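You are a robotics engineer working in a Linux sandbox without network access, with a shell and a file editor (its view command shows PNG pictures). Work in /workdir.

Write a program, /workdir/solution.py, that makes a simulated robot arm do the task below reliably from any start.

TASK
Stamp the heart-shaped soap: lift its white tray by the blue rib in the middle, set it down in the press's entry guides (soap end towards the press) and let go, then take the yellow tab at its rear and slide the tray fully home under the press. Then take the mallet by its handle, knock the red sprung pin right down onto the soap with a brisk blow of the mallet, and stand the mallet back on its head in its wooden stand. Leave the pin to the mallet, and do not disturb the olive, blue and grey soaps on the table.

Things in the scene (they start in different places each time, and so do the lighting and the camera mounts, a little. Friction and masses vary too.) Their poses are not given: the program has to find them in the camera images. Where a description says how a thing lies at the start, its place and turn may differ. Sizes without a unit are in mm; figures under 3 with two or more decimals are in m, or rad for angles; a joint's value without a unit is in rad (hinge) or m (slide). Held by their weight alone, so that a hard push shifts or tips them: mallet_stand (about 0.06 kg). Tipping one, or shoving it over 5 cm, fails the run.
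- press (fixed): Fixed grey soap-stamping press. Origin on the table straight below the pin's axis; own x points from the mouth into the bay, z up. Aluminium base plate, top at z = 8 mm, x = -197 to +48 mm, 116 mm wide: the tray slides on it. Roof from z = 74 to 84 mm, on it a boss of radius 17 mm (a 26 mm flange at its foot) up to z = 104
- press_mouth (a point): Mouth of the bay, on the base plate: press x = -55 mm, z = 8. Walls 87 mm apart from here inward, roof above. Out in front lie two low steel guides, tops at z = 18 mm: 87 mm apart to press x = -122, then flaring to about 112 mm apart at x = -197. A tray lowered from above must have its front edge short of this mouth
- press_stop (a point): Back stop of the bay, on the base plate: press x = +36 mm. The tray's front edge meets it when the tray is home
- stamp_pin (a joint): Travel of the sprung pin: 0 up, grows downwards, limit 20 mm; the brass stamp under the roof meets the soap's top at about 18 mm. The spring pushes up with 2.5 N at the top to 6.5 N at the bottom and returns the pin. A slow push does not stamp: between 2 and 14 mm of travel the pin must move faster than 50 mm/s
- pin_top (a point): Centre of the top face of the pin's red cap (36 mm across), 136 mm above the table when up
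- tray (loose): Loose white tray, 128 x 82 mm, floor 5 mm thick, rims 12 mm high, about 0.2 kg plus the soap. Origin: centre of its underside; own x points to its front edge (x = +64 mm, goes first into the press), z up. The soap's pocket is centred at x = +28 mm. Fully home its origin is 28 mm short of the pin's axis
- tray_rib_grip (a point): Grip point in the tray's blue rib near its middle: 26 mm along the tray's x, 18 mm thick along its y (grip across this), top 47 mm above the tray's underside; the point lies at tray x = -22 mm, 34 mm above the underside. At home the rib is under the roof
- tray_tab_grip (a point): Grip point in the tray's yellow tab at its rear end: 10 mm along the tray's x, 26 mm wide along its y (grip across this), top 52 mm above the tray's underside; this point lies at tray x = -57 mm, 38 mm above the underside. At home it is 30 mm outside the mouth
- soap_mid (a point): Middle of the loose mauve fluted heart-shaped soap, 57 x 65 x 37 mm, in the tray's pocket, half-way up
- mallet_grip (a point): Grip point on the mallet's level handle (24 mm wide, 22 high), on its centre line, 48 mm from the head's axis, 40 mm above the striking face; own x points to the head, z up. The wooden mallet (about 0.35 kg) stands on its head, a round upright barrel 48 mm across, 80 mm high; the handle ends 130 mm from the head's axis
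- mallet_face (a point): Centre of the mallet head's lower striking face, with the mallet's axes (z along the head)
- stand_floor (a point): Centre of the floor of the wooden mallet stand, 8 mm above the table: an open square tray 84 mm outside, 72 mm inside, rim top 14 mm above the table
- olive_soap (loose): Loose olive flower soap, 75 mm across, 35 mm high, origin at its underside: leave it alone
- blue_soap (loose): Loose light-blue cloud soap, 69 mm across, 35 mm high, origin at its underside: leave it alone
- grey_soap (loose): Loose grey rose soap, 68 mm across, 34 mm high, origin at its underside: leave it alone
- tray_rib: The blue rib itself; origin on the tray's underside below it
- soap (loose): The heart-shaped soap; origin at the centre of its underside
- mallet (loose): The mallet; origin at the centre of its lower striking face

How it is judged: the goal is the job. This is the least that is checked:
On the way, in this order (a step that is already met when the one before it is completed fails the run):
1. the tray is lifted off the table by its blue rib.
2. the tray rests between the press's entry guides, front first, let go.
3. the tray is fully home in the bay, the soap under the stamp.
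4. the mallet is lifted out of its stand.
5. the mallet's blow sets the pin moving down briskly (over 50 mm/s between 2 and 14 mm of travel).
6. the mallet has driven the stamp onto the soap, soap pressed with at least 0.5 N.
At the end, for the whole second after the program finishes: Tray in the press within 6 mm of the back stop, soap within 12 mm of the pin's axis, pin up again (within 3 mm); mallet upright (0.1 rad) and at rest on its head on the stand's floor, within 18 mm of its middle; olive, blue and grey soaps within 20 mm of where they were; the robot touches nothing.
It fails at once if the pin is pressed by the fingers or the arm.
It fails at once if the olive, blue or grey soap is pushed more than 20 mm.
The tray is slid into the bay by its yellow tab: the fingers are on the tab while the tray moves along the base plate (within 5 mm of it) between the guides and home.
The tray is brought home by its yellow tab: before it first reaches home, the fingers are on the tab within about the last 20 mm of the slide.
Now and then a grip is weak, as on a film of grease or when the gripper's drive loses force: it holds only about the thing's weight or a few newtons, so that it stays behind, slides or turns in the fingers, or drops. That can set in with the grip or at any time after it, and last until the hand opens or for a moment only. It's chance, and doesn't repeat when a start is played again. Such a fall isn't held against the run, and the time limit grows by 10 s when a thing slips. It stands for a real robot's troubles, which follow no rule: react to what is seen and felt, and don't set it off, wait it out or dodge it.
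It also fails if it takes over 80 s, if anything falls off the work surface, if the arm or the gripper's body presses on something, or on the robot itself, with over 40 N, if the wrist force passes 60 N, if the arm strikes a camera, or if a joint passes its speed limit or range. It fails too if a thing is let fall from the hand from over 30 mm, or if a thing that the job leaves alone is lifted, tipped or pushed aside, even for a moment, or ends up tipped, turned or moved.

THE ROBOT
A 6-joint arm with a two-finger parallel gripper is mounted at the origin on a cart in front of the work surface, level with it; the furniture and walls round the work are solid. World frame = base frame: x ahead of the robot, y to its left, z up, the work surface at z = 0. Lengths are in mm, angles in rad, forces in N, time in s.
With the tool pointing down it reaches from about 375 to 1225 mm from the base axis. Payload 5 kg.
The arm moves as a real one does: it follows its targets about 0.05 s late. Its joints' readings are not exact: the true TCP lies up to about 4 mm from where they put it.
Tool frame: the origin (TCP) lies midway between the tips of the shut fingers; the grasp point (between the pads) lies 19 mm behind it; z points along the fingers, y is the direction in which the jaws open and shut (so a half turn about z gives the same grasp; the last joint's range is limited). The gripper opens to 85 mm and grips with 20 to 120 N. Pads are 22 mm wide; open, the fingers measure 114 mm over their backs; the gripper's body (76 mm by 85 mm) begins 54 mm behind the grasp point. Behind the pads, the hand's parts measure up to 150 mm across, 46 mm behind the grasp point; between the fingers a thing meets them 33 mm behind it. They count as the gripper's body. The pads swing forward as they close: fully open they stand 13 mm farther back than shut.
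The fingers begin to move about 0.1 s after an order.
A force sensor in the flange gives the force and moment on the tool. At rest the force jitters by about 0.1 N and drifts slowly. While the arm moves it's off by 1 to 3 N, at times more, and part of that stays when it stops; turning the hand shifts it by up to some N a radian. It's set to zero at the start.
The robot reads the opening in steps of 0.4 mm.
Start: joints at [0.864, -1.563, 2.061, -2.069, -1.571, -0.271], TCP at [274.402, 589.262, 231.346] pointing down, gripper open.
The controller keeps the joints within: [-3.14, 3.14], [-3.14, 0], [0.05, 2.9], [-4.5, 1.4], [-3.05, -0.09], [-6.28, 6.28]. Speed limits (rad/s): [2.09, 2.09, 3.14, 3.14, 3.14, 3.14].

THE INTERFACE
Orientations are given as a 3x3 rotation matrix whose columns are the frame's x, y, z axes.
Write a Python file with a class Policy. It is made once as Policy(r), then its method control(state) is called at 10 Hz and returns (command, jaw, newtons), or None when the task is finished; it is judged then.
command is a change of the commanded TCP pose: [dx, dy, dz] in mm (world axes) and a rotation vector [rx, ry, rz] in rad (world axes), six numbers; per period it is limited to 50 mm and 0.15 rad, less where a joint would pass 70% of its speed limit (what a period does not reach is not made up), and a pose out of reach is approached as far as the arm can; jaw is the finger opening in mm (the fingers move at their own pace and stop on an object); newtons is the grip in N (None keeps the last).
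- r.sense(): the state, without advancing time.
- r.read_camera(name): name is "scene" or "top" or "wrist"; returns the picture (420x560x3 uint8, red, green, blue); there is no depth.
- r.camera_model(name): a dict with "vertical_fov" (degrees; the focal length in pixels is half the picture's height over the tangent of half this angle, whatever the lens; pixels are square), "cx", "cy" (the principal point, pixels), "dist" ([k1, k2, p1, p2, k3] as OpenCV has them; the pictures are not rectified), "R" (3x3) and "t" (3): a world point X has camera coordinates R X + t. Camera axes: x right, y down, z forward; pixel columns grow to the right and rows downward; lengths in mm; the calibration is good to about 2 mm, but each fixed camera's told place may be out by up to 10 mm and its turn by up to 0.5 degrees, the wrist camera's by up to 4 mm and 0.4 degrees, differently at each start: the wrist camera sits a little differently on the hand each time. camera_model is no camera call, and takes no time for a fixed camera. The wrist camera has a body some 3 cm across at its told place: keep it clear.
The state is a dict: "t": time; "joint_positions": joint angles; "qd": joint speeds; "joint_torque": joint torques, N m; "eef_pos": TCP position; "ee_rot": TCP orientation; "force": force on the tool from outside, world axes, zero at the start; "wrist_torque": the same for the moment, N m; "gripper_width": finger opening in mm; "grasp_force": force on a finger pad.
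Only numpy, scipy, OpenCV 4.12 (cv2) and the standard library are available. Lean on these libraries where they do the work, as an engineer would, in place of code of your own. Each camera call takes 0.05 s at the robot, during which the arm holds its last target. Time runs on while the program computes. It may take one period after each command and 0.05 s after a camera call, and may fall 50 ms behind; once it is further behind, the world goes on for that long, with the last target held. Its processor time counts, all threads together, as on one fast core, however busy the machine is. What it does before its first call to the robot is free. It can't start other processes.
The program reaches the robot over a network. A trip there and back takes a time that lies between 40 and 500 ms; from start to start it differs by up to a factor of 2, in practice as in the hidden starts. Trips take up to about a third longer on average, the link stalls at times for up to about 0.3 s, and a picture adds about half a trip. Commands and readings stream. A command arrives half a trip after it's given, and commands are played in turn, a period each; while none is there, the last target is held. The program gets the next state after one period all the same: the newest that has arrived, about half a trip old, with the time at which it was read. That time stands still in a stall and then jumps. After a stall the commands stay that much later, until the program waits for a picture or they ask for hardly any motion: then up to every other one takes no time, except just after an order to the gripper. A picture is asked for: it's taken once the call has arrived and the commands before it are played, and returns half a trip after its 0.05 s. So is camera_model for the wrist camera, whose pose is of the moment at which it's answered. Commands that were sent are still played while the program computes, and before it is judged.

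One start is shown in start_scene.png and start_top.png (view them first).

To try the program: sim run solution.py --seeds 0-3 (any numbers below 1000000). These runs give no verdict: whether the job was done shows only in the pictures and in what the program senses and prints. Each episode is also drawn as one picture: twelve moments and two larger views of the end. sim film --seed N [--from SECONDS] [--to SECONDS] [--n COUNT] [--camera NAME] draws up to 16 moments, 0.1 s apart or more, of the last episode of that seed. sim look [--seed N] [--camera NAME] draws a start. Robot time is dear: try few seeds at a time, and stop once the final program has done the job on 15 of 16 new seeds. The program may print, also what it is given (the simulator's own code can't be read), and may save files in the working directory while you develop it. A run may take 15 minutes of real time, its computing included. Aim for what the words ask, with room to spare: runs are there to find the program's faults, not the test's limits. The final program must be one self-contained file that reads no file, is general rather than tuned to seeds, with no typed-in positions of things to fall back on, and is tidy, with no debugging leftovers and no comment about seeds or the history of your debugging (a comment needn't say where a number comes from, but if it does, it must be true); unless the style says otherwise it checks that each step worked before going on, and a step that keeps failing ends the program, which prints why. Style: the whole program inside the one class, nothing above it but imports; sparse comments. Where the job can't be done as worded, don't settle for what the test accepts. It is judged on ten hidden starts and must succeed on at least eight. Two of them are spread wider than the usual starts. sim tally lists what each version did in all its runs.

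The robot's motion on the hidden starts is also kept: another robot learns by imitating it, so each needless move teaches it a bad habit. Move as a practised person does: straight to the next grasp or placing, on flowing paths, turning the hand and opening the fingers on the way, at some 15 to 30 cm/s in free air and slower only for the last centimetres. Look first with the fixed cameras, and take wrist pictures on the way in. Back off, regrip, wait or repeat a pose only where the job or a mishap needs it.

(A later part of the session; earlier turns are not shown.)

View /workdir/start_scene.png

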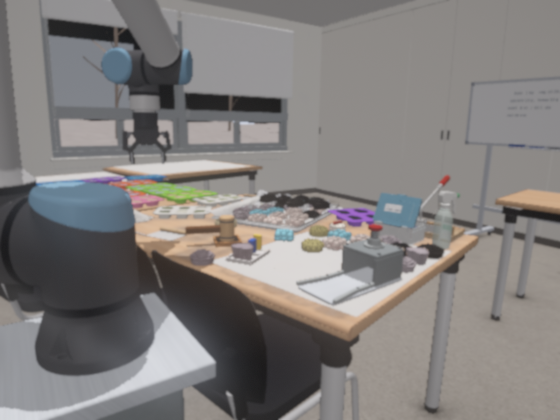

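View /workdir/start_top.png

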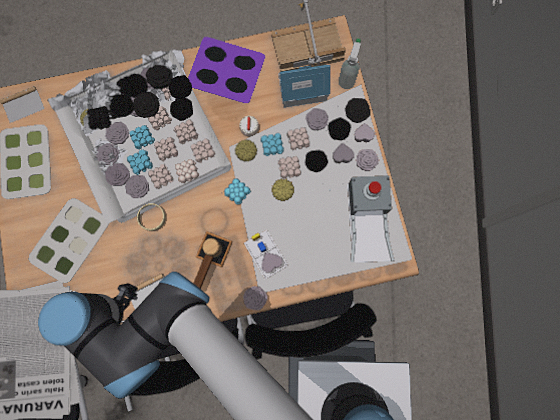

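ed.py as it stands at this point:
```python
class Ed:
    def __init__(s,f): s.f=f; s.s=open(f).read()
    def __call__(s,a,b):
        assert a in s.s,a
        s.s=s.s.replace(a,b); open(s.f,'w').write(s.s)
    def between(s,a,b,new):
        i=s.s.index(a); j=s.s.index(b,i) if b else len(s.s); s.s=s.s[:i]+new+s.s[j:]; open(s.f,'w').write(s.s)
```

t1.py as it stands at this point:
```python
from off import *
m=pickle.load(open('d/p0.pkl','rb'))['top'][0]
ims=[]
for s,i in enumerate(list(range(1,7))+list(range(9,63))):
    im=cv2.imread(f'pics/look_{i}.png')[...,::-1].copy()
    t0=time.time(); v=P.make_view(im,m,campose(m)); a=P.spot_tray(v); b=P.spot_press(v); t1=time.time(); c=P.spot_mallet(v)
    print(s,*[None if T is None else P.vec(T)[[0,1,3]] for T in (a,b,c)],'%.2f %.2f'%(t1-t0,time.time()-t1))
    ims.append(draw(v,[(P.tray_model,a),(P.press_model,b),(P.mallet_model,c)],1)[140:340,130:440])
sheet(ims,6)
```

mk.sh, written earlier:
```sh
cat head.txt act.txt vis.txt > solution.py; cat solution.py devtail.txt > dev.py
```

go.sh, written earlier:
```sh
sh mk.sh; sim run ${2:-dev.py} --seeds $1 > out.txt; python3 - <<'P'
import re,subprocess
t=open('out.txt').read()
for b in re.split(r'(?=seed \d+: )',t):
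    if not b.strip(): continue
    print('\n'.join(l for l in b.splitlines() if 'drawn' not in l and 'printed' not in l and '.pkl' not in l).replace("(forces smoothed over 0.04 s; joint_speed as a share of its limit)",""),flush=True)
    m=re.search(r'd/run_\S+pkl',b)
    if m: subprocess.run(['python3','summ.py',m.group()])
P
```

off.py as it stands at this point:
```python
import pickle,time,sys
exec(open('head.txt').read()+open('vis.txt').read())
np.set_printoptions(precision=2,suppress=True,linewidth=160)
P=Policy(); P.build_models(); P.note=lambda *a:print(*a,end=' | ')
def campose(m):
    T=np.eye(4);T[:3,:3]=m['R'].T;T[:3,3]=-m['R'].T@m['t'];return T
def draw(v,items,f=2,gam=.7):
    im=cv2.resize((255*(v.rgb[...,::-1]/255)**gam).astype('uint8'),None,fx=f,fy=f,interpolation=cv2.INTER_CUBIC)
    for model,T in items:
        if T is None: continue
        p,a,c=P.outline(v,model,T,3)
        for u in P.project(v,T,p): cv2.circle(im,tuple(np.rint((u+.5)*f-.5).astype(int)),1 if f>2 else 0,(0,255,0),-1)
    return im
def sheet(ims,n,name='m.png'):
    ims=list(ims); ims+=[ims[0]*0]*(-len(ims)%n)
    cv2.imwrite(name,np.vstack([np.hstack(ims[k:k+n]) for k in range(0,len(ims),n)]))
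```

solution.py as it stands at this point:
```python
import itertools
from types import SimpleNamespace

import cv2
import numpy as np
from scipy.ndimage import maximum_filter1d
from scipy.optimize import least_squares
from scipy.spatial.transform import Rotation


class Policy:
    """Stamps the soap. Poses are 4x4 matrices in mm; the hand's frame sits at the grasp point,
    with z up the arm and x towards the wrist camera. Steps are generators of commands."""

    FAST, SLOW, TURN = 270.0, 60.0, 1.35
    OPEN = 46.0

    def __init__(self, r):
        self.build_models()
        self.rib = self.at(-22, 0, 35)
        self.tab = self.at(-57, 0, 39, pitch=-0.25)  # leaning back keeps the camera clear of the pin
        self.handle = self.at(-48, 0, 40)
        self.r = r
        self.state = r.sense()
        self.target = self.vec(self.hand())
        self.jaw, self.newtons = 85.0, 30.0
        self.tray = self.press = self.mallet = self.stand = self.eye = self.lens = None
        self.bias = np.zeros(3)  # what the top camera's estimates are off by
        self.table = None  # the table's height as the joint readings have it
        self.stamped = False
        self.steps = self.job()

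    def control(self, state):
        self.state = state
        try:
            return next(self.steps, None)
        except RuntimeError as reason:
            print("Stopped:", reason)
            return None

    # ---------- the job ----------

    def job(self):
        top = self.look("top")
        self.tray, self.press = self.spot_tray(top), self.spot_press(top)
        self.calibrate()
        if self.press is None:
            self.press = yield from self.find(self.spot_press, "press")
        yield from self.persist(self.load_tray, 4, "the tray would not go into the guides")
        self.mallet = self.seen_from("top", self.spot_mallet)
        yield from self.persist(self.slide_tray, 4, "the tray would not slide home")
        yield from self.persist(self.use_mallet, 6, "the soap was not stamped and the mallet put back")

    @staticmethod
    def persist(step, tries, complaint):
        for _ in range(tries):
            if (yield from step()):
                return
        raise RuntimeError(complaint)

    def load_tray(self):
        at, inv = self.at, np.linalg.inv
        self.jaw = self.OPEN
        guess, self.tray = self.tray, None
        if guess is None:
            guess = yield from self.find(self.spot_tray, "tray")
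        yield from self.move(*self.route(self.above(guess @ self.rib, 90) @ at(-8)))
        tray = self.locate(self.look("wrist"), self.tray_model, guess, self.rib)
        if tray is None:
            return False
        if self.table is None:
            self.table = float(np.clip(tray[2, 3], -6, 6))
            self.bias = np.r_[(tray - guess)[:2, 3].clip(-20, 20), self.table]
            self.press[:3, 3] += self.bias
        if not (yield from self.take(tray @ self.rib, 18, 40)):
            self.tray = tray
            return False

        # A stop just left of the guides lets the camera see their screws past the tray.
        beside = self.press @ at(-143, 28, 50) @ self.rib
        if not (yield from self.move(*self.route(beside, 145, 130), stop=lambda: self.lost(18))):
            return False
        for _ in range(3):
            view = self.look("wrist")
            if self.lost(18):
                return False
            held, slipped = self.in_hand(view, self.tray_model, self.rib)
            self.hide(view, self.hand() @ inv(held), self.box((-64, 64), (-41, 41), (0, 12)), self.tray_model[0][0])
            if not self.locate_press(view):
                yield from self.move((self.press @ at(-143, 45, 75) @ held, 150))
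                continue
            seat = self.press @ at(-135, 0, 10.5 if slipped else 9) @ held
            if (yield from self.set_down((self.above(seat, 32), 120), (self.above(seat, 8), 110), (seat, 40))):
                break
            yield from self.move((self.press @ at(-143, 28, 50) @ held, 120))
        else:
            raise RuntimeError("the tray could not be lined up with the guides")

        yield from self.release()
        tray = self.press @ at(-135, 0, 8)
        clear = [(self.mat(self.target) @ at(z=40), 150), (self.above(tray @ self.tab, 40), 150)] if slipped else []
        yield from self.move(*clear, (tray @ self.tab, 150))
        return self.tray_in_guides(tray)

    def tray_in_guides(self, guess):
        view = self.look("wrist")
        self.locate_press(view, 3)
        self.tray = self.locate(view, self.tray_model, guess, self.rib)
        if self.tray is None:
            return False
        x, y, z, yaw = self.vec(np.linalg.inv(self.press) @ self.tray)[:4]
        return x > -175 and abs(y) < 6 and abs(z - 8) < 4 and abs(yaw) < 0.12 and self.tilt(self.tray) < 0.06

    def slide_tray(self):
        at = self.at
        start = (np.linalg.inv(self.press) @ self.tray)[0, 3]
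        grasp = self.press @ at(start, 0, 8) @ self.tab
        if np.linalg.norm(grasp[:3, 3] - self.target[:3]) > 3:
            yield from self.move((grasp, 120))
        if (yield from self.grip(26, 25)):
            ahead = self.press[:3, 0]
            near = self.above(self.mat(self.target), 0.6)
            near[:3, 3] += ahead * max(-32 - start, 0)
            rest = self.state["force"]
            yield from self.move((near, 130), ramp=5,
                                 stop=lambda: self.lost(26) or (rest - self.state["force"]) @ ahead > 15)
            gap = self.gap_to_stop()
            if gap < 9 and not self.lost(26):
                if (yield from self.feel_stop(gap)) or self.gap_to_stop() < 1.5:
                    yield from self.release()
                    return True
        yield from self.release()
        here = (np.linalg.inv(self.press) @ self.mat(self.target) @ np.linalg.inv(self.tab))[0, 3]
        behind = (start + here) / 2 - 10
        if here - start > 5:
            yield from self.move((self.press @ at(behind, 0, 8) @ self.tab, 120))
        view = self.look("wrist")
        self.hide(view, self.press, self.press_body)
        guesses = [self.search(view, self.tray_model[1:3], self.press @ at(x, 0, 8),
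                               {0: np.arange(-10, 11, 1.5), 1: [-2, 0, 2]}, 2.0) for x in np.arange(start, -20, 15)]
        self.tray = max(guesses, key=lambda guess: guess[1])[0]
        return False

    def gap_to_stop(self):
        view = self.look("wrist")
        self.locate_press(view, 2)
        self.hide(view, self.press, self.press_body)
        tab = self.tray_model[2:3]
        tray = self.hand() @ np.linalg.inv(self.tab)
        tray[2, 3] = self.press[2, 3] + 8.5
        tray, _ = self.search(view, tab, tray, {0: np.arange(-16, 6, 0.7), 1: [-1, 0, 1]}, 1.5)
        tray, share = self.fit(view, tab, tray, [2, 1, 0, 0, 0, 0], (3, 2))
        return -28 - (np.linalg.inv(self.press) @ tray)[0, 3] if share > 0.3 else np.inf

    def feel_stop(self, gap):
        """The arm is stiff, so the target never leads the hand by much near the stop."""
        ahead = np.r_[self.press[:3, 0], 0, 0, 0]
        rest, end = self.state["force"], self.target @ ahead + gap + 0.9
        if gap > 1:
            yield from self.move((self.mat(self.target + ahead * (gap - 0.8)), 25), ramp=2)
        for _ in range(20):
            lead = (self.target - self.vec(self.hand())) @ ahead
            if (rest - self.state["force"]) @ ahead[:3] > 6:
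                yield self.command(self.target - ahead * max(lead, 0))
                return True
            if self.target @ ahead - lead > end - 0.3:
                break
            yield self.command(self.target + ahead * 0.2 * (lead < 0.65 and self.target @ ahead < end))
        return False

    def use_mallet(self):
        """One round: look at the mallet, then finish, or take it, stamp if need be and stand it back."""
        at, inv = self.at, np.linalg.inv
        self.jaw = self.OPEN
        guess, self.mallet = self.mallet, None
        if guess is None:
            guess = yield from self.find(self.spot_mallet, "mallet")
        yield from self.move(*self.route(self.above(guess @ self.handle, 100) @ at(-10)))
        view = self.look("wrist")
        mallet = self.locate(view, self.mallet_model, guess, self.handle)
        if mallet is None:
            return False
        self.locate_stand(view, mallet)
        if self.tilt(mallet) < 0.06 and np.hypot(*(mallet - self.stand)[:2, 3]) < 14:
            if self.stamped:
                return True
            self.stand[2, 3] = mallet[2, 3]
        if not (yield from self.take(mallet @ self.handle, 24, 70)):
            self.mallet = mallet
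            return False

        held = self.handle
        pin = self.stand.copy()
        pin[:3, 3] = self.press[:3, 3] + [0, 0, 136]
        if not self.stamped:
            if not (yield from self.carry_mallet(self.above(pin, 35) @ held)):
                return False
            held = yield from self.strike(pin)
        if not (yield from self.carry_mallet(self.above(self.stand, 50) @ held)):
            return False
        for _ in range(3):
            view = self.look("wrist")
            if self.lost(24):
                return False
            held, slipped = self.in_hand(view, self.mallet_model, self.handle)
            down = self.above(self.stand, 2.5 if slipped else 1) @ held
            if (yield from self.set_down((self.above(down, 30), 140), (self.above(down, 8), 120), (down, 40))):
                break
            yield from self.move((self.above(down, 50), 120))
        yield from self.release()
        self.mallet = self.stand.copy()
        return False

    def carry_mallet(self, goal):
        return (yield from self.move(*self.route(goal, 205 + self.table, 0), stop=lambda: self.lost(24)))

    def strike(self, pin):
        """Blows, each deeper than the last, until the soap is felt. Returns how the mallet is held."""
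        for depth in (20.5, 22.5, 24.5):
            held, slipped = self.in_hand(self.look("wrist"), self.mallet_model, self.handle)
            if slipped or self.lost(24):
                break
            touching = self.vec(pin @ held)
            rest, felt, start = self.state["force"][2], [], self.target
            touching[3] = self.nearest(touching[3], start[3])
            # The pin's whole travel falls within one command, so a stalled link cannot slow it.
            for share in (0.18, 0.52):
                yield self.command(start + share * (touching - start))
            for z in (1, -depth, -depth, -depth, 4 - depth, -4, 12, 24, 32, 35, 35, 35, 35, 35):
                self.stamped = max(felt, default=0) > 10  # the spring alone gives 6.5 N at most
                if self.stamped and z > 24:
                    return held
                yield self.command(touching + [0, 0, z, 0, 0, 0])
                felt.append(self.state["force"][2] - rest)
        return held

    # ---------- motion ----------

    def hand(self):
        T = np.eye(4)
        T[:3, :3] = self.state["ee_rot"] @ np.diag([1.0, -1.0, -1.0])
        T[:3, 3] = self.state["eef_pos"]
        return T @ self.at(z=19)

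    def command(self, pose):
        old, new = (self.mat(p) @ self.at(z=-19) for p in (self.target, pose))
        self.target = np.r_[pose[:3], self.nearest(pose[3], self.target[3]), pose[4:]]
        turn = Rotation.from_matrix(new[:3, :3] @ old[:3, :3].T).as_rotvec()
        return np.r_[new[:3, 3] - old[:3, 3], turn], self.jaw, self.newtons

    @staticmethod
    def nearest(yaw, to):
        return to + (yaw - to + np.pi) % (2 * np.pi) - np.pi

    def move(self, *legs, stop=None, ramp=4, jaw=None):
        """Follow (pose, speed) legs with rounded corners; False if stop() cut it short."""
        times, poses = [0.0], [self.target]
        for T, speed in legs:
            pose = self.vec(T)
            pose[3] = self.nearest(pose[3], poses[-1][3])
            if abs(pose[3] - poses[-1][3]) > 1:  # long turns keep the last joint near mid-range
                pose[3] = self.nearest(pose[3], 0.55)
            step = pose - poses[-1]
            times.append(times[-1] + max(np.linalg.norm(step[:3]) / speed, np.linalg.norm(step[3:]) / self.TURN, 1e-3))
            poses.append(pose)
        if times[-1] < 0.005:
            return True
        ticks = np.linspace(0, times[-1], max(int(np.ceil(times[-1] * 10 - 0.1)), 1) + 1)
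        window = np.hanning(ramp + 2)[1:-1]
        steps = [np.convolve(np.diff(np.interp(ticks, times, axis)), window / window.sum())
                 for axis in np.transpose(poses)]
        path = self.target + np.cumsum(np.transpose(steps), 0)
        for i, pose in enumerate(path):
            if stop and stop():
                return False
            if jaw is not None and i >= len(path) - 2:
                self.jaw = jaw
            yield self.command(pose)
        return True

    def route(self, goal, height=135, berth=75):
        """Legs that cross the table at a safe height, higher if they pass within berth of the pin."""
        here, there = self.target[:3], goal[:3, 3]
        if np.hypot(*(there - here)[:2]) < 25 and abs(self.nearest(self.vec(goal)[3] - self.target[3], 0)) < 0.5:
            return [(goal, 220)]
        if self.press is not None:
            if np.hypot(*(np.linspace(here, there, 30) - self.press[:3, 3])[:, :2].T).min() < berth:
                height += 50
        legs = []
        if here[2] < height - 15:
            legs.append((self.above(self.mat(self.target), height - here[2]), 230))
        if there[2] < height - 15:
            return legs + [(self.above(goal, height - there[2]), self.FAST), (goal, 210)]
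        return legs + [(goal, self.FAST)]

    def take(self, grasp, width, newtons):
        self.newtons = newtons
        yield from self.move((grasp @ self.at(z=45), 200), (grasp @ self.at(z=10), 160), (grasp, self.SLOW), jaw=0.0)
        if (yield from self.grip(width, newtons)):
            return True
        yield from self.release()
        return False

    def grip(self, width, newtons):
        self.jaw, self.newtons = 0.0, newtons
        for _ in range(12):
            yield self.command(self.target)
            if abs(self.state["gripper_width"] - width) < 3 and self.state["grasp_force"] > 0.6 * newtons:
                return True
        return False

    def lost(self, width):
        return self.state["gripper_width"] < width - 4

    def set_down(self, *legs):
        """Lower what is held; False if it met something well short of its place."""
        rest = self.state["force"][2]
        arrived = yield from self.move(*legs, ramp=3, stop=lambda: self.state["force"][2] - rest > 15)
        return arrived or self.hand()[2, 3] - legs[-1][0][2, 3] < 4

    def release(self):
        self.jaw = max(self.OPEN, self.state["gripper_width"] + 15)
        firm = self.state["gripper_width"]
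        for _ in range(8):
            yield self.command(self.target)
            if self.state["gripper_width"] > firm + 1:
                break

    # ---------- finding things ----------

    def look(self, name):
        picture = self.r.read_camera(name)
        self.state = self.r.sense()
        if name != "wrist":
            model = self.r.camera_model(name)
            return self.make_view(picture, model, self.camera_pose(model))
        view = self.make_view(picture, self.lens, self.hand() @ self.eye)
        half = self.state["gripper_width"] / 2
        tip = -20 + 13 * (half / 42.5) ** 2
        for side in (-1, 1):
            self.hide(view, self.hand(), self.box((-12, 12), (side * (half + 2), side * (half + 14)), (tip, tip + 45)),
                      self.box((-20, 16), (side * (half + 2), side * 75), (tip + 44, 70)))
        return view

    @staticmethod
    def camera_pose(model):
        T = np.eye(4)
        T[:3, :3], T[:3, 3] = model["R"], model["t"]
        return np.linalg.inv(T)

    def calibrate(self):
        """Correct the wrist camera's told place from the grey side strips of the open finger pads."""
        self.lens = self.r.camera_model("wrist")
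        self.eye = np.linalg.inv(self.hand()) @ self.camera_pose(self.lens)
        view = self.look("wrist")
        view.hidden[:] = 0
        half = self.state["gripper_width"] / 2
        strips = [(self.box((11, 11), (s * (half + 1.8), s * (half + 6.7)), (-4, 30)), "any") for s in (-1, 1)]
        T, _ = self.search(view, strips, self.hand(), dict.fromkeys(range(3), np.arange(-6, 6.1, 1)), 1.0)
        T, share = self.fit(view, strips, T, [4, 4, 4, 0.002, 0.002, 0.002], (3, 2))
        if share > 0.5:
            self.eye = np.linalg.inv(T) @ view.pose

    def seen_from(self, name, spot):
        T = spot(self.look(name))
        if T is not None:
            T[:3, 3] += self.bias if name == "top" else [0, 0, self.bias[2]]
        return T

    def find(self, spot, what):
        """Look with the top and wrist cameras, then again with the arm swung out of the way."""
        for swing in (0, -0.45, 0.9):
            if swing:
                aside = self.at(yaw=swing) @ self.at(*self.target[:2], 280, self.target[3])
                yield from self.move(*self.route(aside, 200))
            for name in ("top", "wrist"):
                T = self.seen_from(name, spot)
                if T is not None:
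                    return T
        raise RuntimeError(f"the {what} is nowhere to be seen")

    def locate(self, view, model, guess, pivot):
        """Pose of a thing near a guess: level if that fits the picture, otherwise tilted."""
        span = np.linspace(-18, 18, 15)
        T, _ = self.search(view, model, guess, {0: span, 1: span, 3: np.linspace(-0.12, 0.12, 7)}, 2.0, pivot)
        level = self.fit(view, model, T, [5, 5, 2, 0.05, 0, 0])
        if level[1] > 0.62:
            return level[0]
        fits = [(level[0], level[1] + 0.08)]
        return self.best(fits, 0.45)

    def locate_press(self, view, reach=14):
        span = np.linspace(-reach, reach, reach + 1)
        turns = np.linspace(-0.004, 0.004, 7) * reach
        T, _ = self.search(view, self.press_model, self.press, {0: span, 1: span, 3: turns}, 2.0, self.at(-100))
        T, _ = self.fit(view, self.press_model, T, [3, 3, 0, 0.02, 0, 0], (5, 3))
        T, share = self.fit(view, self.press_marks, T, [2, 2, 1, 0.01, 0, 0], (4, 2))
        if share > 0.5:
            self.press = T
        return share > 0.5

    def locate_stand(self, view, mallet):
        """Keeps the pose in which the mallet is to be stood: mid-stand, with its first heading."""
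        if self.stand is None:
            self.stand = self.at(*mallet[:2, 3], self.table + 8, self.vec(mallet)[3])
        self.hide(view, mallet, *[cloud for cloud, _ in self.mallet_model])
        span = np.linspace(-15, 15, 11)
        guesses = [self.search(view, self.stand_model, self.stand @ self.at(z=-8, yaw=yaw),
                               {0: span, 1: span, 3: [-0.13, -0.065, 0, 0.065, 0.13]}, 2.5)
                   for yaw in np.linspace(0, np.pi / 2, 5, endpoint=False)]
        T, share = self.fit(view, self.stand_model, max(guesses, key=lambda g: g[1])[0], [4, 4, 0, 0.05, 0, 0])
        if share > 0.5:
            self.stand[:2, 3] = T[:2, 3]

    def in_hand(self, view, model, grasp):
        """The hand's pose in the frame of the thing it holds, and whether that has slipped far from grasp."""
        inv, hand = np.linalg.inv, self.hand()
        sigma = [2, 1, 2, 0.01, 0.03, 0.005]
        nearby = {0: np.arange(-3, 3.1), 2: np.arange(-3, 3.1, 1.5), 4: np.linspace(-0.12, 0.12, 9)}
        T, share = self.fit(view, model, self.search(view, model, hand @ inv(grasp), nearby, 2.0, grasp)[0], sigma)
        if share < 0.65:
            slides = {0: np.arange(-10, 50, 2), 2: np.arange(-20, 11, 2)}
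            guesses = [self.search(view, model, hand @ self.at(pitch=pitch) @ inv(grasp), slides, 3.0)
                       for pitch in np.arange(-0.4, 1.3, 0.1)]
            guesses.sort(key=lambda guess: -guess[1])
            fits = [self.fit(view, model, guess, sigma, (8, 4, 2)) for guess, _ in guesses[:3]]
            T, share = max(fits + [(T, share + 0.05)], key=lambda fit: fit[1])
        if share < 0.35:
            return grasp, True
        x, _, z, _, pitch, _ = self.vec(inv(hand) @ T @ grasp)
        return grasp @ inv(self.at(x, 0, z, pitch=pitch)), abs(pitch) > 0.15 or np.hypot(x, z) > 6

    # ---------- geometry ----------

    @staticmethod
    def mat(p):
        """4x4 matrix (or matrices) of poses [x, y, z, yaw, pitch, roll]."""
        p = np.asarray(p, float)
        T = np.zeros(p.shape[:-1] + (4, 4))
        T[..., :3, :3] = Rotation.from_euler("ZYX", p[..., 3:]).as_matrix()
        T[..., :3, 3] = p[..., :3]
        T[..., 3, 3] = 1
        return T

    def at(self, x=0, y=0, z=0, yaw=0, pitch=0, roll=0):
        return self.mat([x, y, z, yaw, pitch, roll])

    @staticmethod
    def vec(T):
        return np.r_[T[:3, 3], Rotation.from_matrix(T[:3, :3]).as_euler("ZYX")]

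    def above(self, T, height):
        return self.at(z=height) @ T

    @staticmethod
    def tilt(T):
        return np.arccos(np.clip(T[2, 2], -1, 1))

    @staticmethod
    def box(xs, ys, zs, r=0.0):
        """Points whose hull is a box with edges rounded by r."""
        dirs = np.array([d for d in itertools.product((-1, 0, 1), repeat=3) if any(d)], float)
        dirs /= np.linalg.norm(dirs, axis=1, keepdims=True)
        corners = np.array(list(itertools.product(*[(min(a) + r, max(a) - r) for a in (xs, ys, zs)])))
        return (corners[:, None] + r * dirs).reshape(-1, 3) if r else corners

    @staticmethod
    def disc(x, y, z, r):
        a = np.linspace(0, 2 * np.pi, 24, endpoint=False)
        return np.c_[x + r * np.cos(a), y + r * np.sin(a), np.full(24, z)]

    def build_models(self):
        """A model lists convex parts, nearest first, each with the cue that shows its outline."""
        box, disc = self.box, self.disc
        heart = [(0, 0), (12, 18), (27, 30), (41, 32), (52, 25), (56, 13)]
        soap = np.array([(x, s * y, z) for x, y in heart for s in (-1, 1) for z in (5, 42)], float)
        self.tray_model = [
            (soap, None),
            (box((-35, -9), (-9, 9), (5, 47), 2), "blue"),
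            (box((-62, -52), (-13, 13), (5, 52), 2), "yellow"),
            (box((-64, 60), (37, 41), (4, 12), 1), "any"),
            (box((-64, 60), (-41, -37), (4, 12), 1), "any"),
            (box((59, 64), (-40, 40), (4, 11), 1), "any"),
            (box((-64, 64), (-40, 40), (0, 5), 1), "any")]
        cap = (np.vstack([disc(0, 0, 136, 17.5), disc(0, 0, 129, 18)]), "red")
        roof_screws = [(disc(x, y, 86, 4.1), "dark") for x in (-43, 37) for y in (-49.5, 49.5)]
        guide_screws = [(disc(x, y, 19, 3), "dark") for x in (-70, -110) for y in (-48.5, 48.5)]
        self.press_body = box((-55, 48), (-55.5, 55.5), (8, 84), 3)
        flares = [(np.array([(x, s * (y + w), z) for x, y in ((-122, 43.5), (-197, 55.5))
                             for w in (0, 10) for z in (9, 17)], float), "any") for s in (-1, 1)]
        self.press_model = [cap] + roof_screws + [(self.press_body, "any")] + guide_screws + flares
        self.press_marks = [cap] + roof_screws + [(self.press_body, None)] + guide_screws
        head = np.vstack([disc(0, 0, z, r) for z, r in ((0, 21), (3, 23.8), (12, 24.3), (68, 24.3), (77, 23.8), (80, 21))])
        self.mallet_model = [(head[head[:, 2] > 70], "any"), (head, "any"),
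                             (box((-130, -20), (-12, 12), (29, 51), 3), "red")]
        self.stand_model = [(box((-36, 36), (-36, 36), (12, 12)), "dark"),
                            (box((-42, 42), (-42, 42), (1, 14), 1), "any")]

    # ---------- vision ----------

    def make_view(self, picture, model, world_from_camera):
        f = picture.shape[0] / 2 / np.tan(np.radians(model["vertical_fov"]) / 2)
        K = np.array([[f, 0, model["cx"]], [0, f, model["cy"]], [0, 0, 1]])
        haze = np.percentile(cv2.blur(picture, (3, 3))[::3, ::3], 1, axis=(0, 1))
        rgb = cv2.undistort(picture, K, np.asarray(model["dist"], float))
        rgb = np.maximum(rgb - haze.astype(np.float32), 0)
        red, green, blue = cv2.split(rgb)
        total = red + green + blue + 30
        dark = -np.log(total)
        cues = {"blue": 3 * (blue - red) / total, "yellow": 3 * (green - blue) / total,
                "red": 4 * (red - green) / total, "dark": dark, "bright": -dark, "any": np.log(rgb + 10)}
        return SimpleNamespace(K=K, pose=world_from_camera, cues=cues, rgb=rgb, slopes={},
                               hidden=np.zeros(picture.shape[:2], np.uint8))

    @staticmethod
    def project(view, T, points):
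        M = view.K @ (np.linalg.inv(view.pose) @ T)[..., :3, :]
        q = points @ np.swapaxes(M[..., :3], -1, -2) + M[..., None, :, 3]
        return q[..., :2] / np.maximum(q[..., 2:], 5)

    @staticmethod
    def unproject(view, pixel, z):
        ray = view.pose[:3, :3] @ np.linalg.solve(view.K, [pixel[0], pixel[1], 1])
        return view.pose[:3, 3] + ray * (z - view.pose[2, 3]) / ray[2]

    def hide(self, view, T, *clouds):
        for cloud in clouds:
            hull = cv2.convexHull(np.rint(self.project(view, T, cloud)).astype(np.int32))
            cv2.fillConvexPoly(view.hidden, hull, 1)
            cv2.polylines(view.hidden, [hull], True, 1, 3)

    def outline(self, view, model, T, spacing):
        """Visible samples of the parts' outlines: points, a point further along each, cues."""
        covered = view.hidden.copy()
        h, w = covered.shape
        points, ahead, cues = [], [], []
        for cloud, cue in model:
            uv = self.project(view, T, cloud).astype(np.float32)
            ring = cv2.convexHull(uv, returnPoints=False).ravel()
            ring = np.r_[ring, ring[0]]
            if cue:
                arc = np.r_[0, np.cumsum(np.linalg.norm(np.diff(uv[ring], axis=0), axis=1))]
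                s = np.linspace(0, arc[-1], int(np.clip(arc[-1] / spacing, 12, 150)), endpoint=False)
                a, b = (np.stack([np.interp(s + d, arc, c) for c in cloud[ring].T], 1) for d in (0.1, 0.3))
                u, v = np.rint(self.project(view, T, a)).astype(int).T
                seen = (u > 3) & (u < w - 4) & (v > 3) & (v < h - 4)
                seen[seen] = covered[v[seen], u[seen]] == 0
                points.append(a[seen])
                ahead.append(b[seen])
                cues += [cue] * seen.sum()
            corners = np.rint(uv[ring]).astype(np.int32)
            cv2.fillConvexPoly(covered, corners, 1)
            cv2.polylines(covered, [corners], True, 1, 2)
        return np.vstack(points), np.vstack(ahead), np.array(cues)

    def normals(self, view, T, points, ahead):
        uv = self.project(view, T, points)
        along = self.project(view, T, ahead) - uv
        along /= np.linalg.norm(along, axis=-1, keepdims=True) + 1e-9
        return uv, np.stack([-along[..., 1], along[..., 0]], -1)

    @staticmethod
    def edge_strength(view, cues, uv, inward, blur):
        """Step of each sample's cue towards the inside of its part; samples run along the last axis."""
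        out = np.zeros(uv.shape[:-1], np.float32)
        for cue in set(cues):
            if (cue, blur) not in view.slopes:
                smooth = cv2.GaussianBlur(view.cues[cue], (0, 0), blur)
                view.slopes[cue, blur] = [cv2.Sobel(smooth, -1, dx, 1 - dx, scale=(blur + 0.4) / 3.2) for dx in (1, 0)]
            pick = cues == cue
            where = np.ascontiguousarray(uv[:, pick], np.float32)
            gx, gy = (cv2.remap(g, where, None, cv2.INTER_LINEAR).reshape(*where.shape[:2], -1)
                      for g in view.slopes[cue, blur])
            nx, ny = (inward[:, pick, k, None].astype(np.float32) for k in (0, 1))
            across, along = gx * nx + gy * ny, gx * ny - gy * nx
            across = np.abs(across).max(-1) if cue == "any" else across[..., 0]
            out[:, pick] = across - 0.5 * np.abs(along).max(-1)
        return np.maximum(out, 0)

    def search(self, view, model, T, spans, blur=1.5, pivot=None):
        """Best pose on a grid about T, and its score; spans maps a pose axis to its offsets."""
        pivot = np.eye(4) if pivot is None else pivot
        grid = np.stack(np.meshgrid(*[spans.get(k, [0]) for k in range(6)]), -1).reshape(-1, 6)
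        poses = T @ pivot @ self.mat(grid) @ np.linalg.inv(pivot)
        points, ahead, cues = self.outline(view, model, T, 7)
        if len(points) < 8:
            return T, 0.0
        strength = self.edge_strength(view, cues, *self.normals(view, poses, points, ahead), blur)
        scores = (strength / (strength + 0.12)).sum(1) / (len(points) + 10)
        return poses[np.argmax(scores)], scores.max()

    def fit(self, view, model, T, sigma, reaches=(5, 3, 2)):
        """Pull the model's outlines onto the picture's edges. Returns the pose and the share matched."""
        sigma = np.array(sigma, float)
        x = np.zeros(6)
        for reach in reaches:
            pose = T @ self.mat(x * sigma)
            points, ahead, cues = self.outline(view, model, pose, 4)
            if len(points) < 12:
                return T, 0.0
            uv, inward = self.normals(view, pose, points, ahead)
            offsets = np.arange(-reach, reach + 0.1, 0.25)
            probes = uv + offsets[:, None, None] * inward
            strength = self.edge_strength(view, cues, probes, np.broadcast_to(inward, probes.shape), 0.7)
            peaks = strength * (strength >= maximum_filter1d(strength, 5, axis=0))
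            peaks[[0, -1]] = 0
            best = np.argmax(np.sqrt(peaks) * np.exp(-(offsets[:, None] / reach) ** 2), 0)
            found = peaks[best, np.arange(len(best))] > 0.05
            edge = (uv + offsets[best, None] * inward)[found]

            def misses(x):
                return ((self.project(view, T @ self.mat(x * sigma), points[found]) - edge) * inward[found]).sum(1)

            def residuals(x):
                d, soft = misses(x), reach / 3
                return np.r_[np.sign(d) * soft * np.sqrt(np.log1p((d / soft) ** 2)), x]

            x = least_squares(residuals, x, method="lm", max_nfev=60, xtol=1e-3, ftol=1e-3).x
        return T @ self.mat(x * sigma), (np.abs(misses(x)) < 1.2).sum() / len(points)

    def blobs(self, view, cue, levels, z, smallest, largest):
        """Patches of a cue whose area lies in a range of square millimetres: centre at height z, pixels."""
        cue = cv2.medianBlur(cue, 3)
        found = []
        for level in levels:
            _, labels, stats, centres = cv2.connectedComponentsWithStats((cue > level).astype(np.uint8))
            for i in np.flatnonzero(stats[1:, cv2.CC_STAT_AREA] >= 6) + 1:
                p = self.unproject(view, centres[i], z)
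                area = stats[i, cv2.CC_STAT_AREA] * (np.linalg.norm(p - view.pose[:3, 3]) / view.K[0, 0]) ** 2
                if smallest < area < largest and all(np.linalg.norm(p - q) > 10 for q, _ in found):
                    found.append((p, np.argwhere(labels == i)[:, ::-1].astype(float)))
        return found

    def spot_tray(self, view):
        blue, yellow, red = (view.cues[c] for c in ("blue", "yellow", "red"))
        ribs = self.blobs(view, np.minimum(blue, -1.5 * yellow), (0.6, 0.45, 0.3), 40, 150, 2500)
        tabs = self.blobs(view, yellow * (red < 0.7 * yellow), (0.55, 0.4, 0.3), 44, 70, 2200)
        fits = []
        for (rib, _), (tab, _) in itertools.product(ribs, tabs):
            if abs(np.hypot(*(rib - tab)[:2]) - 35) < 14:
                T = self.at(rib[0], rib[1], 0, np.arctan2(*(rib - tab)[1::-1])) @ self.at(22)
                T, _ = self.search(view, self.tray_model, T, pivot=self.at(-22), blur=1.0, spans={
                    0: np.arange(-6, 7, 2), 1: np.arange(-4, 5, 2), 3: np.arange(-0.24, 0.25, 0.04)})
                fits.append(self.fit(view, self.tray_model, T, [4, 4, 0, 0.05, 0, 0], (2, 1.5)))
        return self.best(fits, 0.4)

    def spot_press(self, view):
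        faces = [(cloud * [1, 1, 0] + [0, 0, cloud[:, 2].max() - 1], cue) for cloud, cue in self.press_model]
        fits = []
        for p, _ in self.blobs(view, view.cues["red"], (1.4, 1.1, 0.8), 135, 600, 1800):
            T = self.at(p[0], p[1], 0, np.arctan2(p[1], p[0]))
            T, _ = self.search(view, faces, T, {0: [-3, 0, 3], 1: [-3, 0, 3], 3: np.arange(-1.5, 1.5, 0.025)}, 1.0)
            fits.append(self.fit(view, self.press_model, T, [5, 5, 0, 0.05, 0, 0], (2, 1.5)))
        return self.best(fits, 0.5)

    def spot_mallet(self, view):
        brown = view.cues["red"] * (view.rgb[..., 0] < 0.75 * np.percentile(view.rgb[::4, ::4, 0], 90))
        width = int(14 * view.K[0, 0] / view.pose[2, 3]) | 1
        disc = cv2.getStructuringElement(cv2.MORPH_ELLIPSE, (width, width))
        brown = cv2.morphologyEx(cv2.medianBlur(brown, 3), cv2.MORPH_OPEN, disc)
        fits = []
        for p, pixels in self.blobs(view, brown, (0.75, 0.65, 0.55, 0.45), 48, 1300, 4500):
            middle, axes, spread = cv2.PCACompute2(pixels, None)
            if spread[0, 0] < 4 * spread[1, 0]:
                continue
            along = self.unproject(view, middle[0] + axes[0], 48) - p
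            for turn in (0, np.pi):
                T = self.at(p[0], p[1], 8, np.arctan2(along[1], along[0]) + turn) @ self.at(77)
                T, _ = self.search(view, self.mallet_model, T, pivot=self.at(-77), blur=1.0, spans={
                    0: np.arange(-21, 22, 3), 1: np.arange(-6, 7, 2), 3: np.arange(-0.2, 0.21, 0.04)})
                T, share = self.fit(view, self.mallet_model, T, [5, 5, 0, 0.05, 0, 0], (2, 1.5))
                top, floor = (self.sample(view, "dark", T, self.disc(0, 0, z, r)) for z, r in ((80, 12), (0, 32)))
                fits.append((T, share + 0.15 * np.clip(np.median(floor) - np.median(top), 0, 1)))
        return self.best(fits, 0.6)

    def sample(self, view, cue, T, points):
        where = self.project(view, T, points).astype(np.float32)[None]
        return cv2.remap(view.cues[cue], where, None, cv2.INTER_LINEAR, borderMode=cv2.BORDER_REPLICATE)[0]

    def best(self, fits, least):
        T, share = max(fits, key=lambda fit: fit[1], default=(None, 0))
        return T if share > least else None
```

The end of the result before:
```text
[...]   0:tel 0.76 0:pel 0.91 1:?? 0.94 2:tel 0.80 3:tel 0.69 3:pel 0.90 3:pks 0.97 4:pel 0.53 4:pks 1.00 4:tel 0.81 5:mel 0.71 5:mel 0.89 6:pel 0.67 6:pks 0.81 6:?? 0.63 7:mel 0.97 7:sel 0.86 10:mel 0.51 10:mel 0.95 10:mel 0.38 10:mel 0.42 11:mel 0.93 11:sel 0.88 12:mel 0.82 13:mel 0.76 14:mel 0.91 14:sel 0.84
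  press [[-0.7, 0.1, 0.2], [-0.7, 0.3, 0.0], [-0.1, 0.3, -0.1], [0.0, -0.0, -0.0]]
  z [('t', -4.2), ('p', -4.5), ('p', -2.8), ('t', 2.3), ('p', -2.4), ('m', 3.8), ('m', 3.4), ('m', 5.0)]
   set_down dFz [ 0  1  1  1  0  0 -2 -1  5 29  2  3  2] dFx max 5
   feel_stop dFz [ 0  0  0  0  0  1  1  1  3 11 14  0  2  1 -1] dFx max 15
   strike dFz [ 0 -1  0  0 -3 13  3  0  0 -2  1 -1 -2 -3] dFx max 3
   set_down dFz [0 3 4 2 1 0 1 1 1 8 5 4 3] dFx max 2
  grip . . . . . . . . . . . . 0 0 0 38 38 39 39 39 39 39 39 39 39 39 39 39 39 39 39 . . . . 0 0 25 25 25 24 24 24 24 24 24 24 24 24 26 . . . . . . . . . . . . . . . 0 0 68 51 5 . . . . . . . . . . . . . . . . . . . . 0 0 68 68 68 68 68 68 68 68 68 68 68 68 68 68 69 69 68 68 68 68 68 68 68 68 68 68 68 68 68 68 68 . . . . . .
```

```bash
cd /workdir; python3 - <<'E'
from ed import Ed
R=Ed('devtail.txt')
R.between("        s.tag =","        super().__init__","")
R("            pickle.dump(s.L",'''            s.tag = "d/run_%s_%d.pkl" % (open("d/tag").read().strip(), int(s.L["views"][0]["pic"].sum()) % 10**6)
            pickle.dump(s.L''')
R=Ed('act.txt')
R("[2, 2, 1, 0.01, 0, 0], (4, 2))","[2, 2, 0, 0.01, 0, 0], (4, 2))")
R("10.5 if slipped else 9","11 if slipped else 9.3")
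R("2.5 if slipped else 1","3 if slipped else 1")
R("""        return grasp @ inv(self.at(x, 0, z, pitch=pitch)), abs(pitch) > 0.15 or np.hypot(x, z) > 6
""","""        if abs(pitch) < 0.03 and np.hypot(x, z) < 2.5:  # within what a picture can tell
            return grasp, False
        return grasp @ inv(self.at(x, 0, z, pitch=pitch)), abs(pitch) > 0.15 or np.hypot(x, z) > 6
""")
R("""        if self.press is None:
            self.press = yield from self.find(self.spot_press, "press")
""","""        if self.press is None:
            self.press = self.seen_from("top", self.spot_press)
        if self.press is None:
            raise RuntimeError("the press is nowhere to be seen")
""")
R("""        self.target = self.vec(self.hand())
        self.jaw,""","""        self.target = self.vec(self.hand())
        self.parked = self.hand()
        self.jaw,""")
R.between("    def find(","    def locate_press",'''    def find(self, spot, what):
        """Look with the top and wrist cameras, then again with the arm out of the way."""
        for aside in (None, self.press @ self.at(-170, -60, 260), self.parked):
            if aside is not None:
                yield from self.move(*self.route(aside, 200))
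            for name in ("top", "wrist"):
                T = self.seen_from(name, spot)
                if T is not None:
                    return T
        raise RuntimeError(f"the {what} is nowhere to be seen")

    def locate(self, view, model, guess, pivot):
        """Pose and fit of a thing near a guess: as level as the guess if that fits, otherwise tilted."""
        span = np.linspace(-18, 18, 15)
        flat = self.at(*(guess @ pivot)[:3, 3], self.vec(guess)[3])
        pivot = np.linalg.inv(guess) @ flat
        T, _ = self.search(view, model, guess, {0: span, 1: span, 3: np.linspace(-0.12, 0.12, 7)}, 2.0, pivot)
        level, share = self.fit(view, model, T, [5, 5, 2, 0.05, 0, 0], pivot=pivot)
        if share > 0.7:
            return level, share
        fits = [(level, share + 0.06)]
        for start in (level, self.above(guess, 15)):
            T, blur = start, 3.0
            for bounds in ([30, 30, 30, 0.3, 0.5, 0.5], [8, 8, 10, 0.08, 0.15, 0.15]):
                T, blur = self.explore(view, model, T, bounds, blur, pivot), 1.5
            fits.append(self.fit(view, model, T, [4, 4, 4, 0.05, 0.05, 0.05], pivot=pivot))
        return max(fits, key=lambda fit: fit[1])

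''')
R("""        tray = self.locate(self.look("wrist"), self.tray_model, guess, self.rib)
        if tray is None:
            return False
""","""        view = self.look("wrist")
        tray, share = self.locate(view, self.tray_model, guess, self.rib)
        if share < 0.5 or self.tilt(tray) > 0.8:
            return False
""")
R("""stop=lambda: self.lost(18))):
            return False
""","""stop=lambda: self.lost(18))):
            self.tray = self.left_behind(tray, self.rib)
            return False
""")
R("""        self.tray = self.locate(view, self.tray_model, guess, self.rib)
        if self.tray is None:
            return False
""","""        self.hide(view, self.press, self.press_body)
        tray, share = self.locate(view, self.tray_model, guess, self.rib)
        self.tray = tray if share > 0.45 else guess
""")
R("        return x > -175 and abs(y) < 6 and abs(z - 8) < 4 and abs(yaw) < 0.12 and self.tilt(self.tray) < 0.06",
"""        level = abs(z - 8) < 5 and self.tilt(self.tray) < 0.07
        return share > 0.45 and level and x > -175 and abs(y) < 6 and abs(yaw) < 0.12""")
R('''    def set_down(''','''    def left_behind(self, T, grasp):
        """Where to look first for a lost thing: where it was, if the hand has only risen from there."""
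        return T if np.hypot(*(T @ grasp - self.hand())[:2, 3]) < 25 else None

    def set_down(''')
R.between("    def use_mallet","        for _ in range(3):\n            view = self.look(\"wrist\")\n            if self.lost(24)",'''    def use_mallet(self):
        """One round: look at the mallet, then finish, or take it, stamp if need be and stand it back."""
        self.jaw = self.OPEN
        guess, self.mallet = self.mallet, None
        if guess is None:
            guess = yield from self.find(self.spot_mallet, "mallet")
        over = self.at(*(guess @ self.handle)[:3, 3], self.vec(guess)[3]) @ self.at(-10, 0, 100)
        yield from self.move(*self.route(over))
        view = self.look("wrist")
        mallet, share = self.locate(view, self.mallet_shape(guess), guess, self.handle)
        if share < 0.55:
            return False
        self.locate_stand(view, mallet)
        if self.tilt(mallet) > 0.9:
            yield from self.right_mallet(mallet)
            return False
        if self.tilt(mallet) < 0.06 and np.hypot(*(mallet - self.stand)[:2, 3]) < 14:
            if self.stamped:
                return True
            mallet[2, 3] = self.stand[2, 3]
        if not (yield from self.take(mallet @ self.handle, 24, 70)):
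            self.mallet = mallet
            return False

        held = self.handle
        pin = self.stand.copy()
        pin[:3, 3] = self.press[:3, 3] + [0, 0, 136]
        if not self.stamped and (yield from self.carry_mallet(self.above(pin, 35) @ held)):
            held = yield from self.strike(pin)
        if self.lost(24) or not (yield from self.carry_mallet(self.above(self.stand, 50) @ held)):
            self.mallet = self.left_behind(mallet, self.handle)
            return False
''')
R('''    def strike(''','''    def right_mallet(self, mallet):
        """Take a fallen mallet by the top of its head, with the hand aslant, and stand it up."""
        at = self.at
        side = np.sign(mallet[2, 1])
        grasp = at(0, 3 * side, 72, side * np.pi / 2, 0.87)
        headings = [self.stand @ at(yaw=yaw) for yaw in (0, 0.5, -0.5, 1, -1, 1.5, -1.5)]
        upright = max(headings, key=lambda T: min(np.hypot(*(T @ grasp @ self.eye - self.press)[:2, 3]), 150))
        self.jaw = 70.0
        yield from self.move(*self.route(self.above(mallet @ grasp @ at(z=45), 40)))
        if not (yield from self.take(mallet @ grasp, 48, 100)):
            return
        down = self.above(upright, 3) @ grasp
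        if (yield from self.move(*self.route(self.above(down, 30), 190), stop=lambda: self.lost(48))):
            yield from self.set_down((down, 40))
            yield from self.release()
            yield from self.move((down @ at(z=50), 150))
            self.mallet = upright

    def strike(''')
R("""            times.append(times[-1] + max(np.linalg.norm(step[:3]) / speed, np.linalg.norm(step[3:]) / self.TURN, 1e-3))
""","""            turn = self.TURN * (1 - 0.4 * min(max(abs(pose[4]), abs(poses[-1][4])), 1))
            times.append(times[-1] + max(np.linalg.norm(step[:3]) / speed, np.linalg.norm(step[3:]) / turn, 1e-3))
""")
R("""        self.state = self.r.sense()
        if name""","""        self.state = self.r.sense()
        actual = self.vec(self.hand())
        actual[3] = self.nearest(actual[3], self.target[3])
        if np.abs(self.state["qd"]).max() < 0.05 and np.any(np.abs(actual - self.target) > [4] * 3 + [0.03] * 3):
            self.target = actual  # the controller cut some commands short
        if name""")
R("        if self.press is not None:\n            if np.hypot(*(np.linspace(here, there, 30) - self.press[:3, 3])[:, :2].T).min() < berth:\n                height += 50\n",
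  "        if np.hypot(*(np.linspace(here, there, 30) - self.press[:3, 3])[:, :2].T).min() < berth:\n            height += 50\n")

R=Ed('vis.txt')
R("import","import") if 0 else None
R.between("    def search(","    def fit(",'''    def scorer(self, view, model, T, blur, pivot):
        """A function that rates offsets from T, taken about pivot, by the edges under the outlines."""
        pivot = np.eye(4) if pivot is None else pivot
        points, ahead, cues = self.outline(view, model, T, 7)

        def rate(offsets):
            poses = T @ pivot @ self.mat(offsets) @ np.linalg.inv(pivot)
            strength = self.edge_strength(view, cues, *self.normals(view, poses, points, ahead), blur)
            return poses, (strength / (strength + 0.12)).sum(1) / (len(points) + 10)

        return rate

    def search(self, view, model, T, spans, blur, pivot=None):
        """Best pose on a grid about T, and its score; spans maps a pose axis to its offsets."""
        grid = np.stack(np.meshgrid(*[spans.get(k, [0]) for k in range(6)]), -1).reshape(-1, 6)
        poses, scores = self.scorer(view, model, T, blur, pivot)(grid)
        return poses[np.argmax(scores)], scores.max()

    def explore(self, view, model, T, bounds, blur, pivot):
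        """Best pose about T with all six axes free."""
        rate = self.scorer(view, model, T, blur, pivot)
        best = differential_evolution(lambda x: -rate(x.T)[1], [(-b, b) for b in bounds], x0=np.zeros(6), rng=0,
                                      popsize=25, maxiter=40, tol=0, vectorized=True, updating="deferred", polish=False)
        return rate(best.x[None])[0][0]

''')
R("reaches=(5, 3, 2)):","reaches=(5, 3, 2), pivot=None):")
R("""        sigma = np.array(sigma, float)
        x = np.zeros(6)
""","""        pivot = np.eye(4) if pivot is None else pivot
        before, after = T @ pivot, np.linalg.inv(pivot)

        def moved(x):
            return before @ self.mat(x * sigma) @ after

        x = np.zeros(6)
""")
R("T @ self.mat(x * sigma)","moved(x)")
R("""        self.stand_model =""","""        self.fallen_model = self.mallet_model[1:]
        self.stand_model =""")
R("""    # ---------- vision""","""    def mallet_shape(self, T):
        return self.fallen_model if self.tilt(T) > 0.9 else self.mallet_model

    # ---------- vision""")
R.between("            for turn in (0, np.pi):","    def sample(",'''            for turn, fallen in itertools.product((0, np.pi), (False, True) if self.stand is not None else (False,)):
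                T = self.at(p[0], p[1], 8, np.arctan2(along[1], along[0]) + turn) @ self.at(77)
                if fallen:
                    # The head's ends look alike; it topples forwards, so its top is the end that lies that way.
                    roll = -np.pi / 2 if T[:3, 1] @ self.stand[:3, 0] > 0 else np.pi / 2
                    T = self.at(*self.unproject(view, middle[0], 18)[:2], 18, self.vec(T)[3], -0.08)
                    T = T @ self.at(77, roll=roll) @ self.at(z=-40)
                model, pivot = self.mallet_shape(T), np.linalg.inv(T) @ self.at(*(T @ self.at(-77, 0, 40))[:3, 3], self.vec(T)[3])
                spans = {0: np.arange(-21, 22, 3), 1: np.arange(-6, 7, 2), 3: np.arange(-0.2, 0.21, 0.04)}
                T, _ = self.search(view, model, T, spans, blur, pivot)
                T, share = self.fit(view, model, T, [5, 5, 0, 0.05, 0, 0], (2 * blur, 1.5), pivot)
                top, floor = (self.sample(view, "dark", T, self.disc(0, 0, z, r)) for z, r in ((80, 12), (0, 32)))
                in_stand = 0 if fallen else np.clip(np.median(floor) - np.median(top), 0, 1)
                fits.append((T, share + 0.15 * in_stand))
        return self.best(fits, 0.65)

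''')
R("""        fits = []
        for p, pixels in""","""        blur, fits = 1.0 if view.pose[2, 3] > 700 else 2.0, []
        for p, pixels in""")
R=Ed('head.txt'); R("import least_squares","import differential_evolution, least_squares")
R=Ed('off.py'); R("P.build_models();","P.build_models(); P.stand=None;")
E
cat > fault.txt <<'E'
Logged = Policy
class Policy(Logged):
    """test only: loosens the fingers at a chosen moment"""
    def control(s, st):
        out = super().control(st)
        if out is None: return None
        if not hasattr(s, "plan"):
            plans = eval(open("d/fault").read()); key = int(s.L["views"][0]["pic"].sum())
            s.plan = plans[key % len(plans)]; s.t0 = None; s.over = False; print("plan", s.plan)
        n, delay, jaw, dur = s.plan
        if s.t0 is None and out[1] == 0 and s.newtons == n and st["grasp_force"] > 10: s.t0 = st["t"]
        if s.t0 is not None and not s.over and st["t"] > s.t0 + delay:
            if out[1] != 0 or st["t"] > s.t0 + delay + dur: s.over = True
            else: return out[0], jaw, out[2]
        return out
E
echo 'cat dev.py fault.txt > faulty.py' >> mk.sh; sh mk.sh; python3 t1.py | awk -F'|' '{print $3 $4}' | awk '{print}' | grep -c None
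echo "[(70,1.1,24.6,0.6)]" > d/fault; echo d > d/tag; sh go.sh 10-11 faulty.py
```

```text
0
seed 10: ran (43.53 s, 1.01 s of it while the program computed)
  peaks : {'wrist_N': 41.57, 'joint_speed': 0.45}
    plan (70, 1.1, 24.6, 0.6)
== d/run_d_218149.pkl T 41.8417
 cal [-2.45  1.96 -0.63] 0.94
  4.1:take=True 6.8:in_hand=(False, [1.0, 2.95, 0.03]) 6.8:locate_press=True 7.8:set_down=True 9.0:locate_press=False 9.0:load_tray=True 11.1:locate_press=False 11.1:gap_to_stop=4.40 11.8:feel_stop=True 12.1:slide_tray=True 16.3:take=True 18.4:carry_mallet=False 18.4:use_mallet=False 18.6:find=False 23.5:take=True 27.8:set_down=True 28.8:right_mallet=None 28.8:use_mallet=False 32.9:take=True 35.8:carry_mallet=True 36.0:in_hand=(False, [0.0, 0.0, 0.0]) 37.0:strike=True 39.8:carry_mallet=True 40.0:in_hand=(False, [0.0, 0.0, 0.0]) 40.7:set_down=True 41.1:use_mallet=False 42.1:use_mallet=True
  0:tel 0.87 0:pel 0.80 1:?? 0.94 2:tel 0.85 3:tel 0.73 3:pel 0.89 3:pks 0.94 4:pel 0.51 4:pks 0.47 4:tel 0.83 5:mel 0.66 5:mel 0.90 6:pel 0.47 6:pks 0.35 6:?? 0.92 7:mel 0.94 7:sel 0.78 8:mel 0.52 8:fel 0.72 8:mel 0.64 8:fel 0.95 9:fel 0.92 9:sel 0.00 10:mel 0.92 10:sel 0.78 11:mel 0.82 12:mel 0.80 13:mel 0.92 13:sel 0.81
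  press [[-0.1, -0.7, -0.0], [-0.1, -0.5, -0.1], [1.2, 0.7, 0.2], [0.0, -0.0, -0.0]]
  z [('t', -5.1), ('p', -5.1), ('p', -5.1), ('t', 5.1), ('p', -5.1), ('m', 4.0), ('m', 4.1), ('m', 5.3)]
   set_down dFz [ 0  0  0  1  1  1  0  0 -1 17 46  3  3] dFx max 9
   feel_stop dFz [ 0  2  0  0  0  0  1  4  6 10  1  0  2  2] dFx max 11
   set_down dFz [ 0 -2 -3 -1  0  0 -1 -1  0 -1  0  0 38 44  3  4] dFx max 12
   strike dFz [ 0  0  0 -2  5 31 13  4  2 -2  0  1  0  1  0] dFx max 4
   set_down dFz [0 0 1 2 3 2 3 2 2 2 1 1 5 5] dFx max 1
  grip . . . . . . . . . . . . . 0 0 0 39 39 39 39 39 39 39 39 39 39 39 39 39 39 39 39 . . . . 0 0 25 25 24 24 24 24 24 24 24 25 . . . . . . . . . . . . . . . . . . 0 0 67 68 68 68 68 68 68 68 0 0 0 . . . . . . . . . . . . . . . . . . . . . 0 0 100 102 102 102 102 102 102 102 102 102 102 102 102 102 102 102 102 102 102 102 102 . . . . . . . . . . . . . . . . . . . . . . 0 0 68 68 68 68 68 68 68 68 68 68 68 68 68 68 68 68 68 73 70 69 69 69 69 69 69 69 69 69 69 69 69 69 69 69 69 69 69 . . . . . .
seed 11: stopped at 26.23 s: the arm or the gripper's body pressed on something with over 40 N (gripper body on press_c8) (26.23 s, 2.91 s of it while the program computed)
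  peaks : {'wrist_N': 115.61, 'joint_speed': 0.59}
    plan (70, 1.1, 24.6, 0.6)
2 run
```

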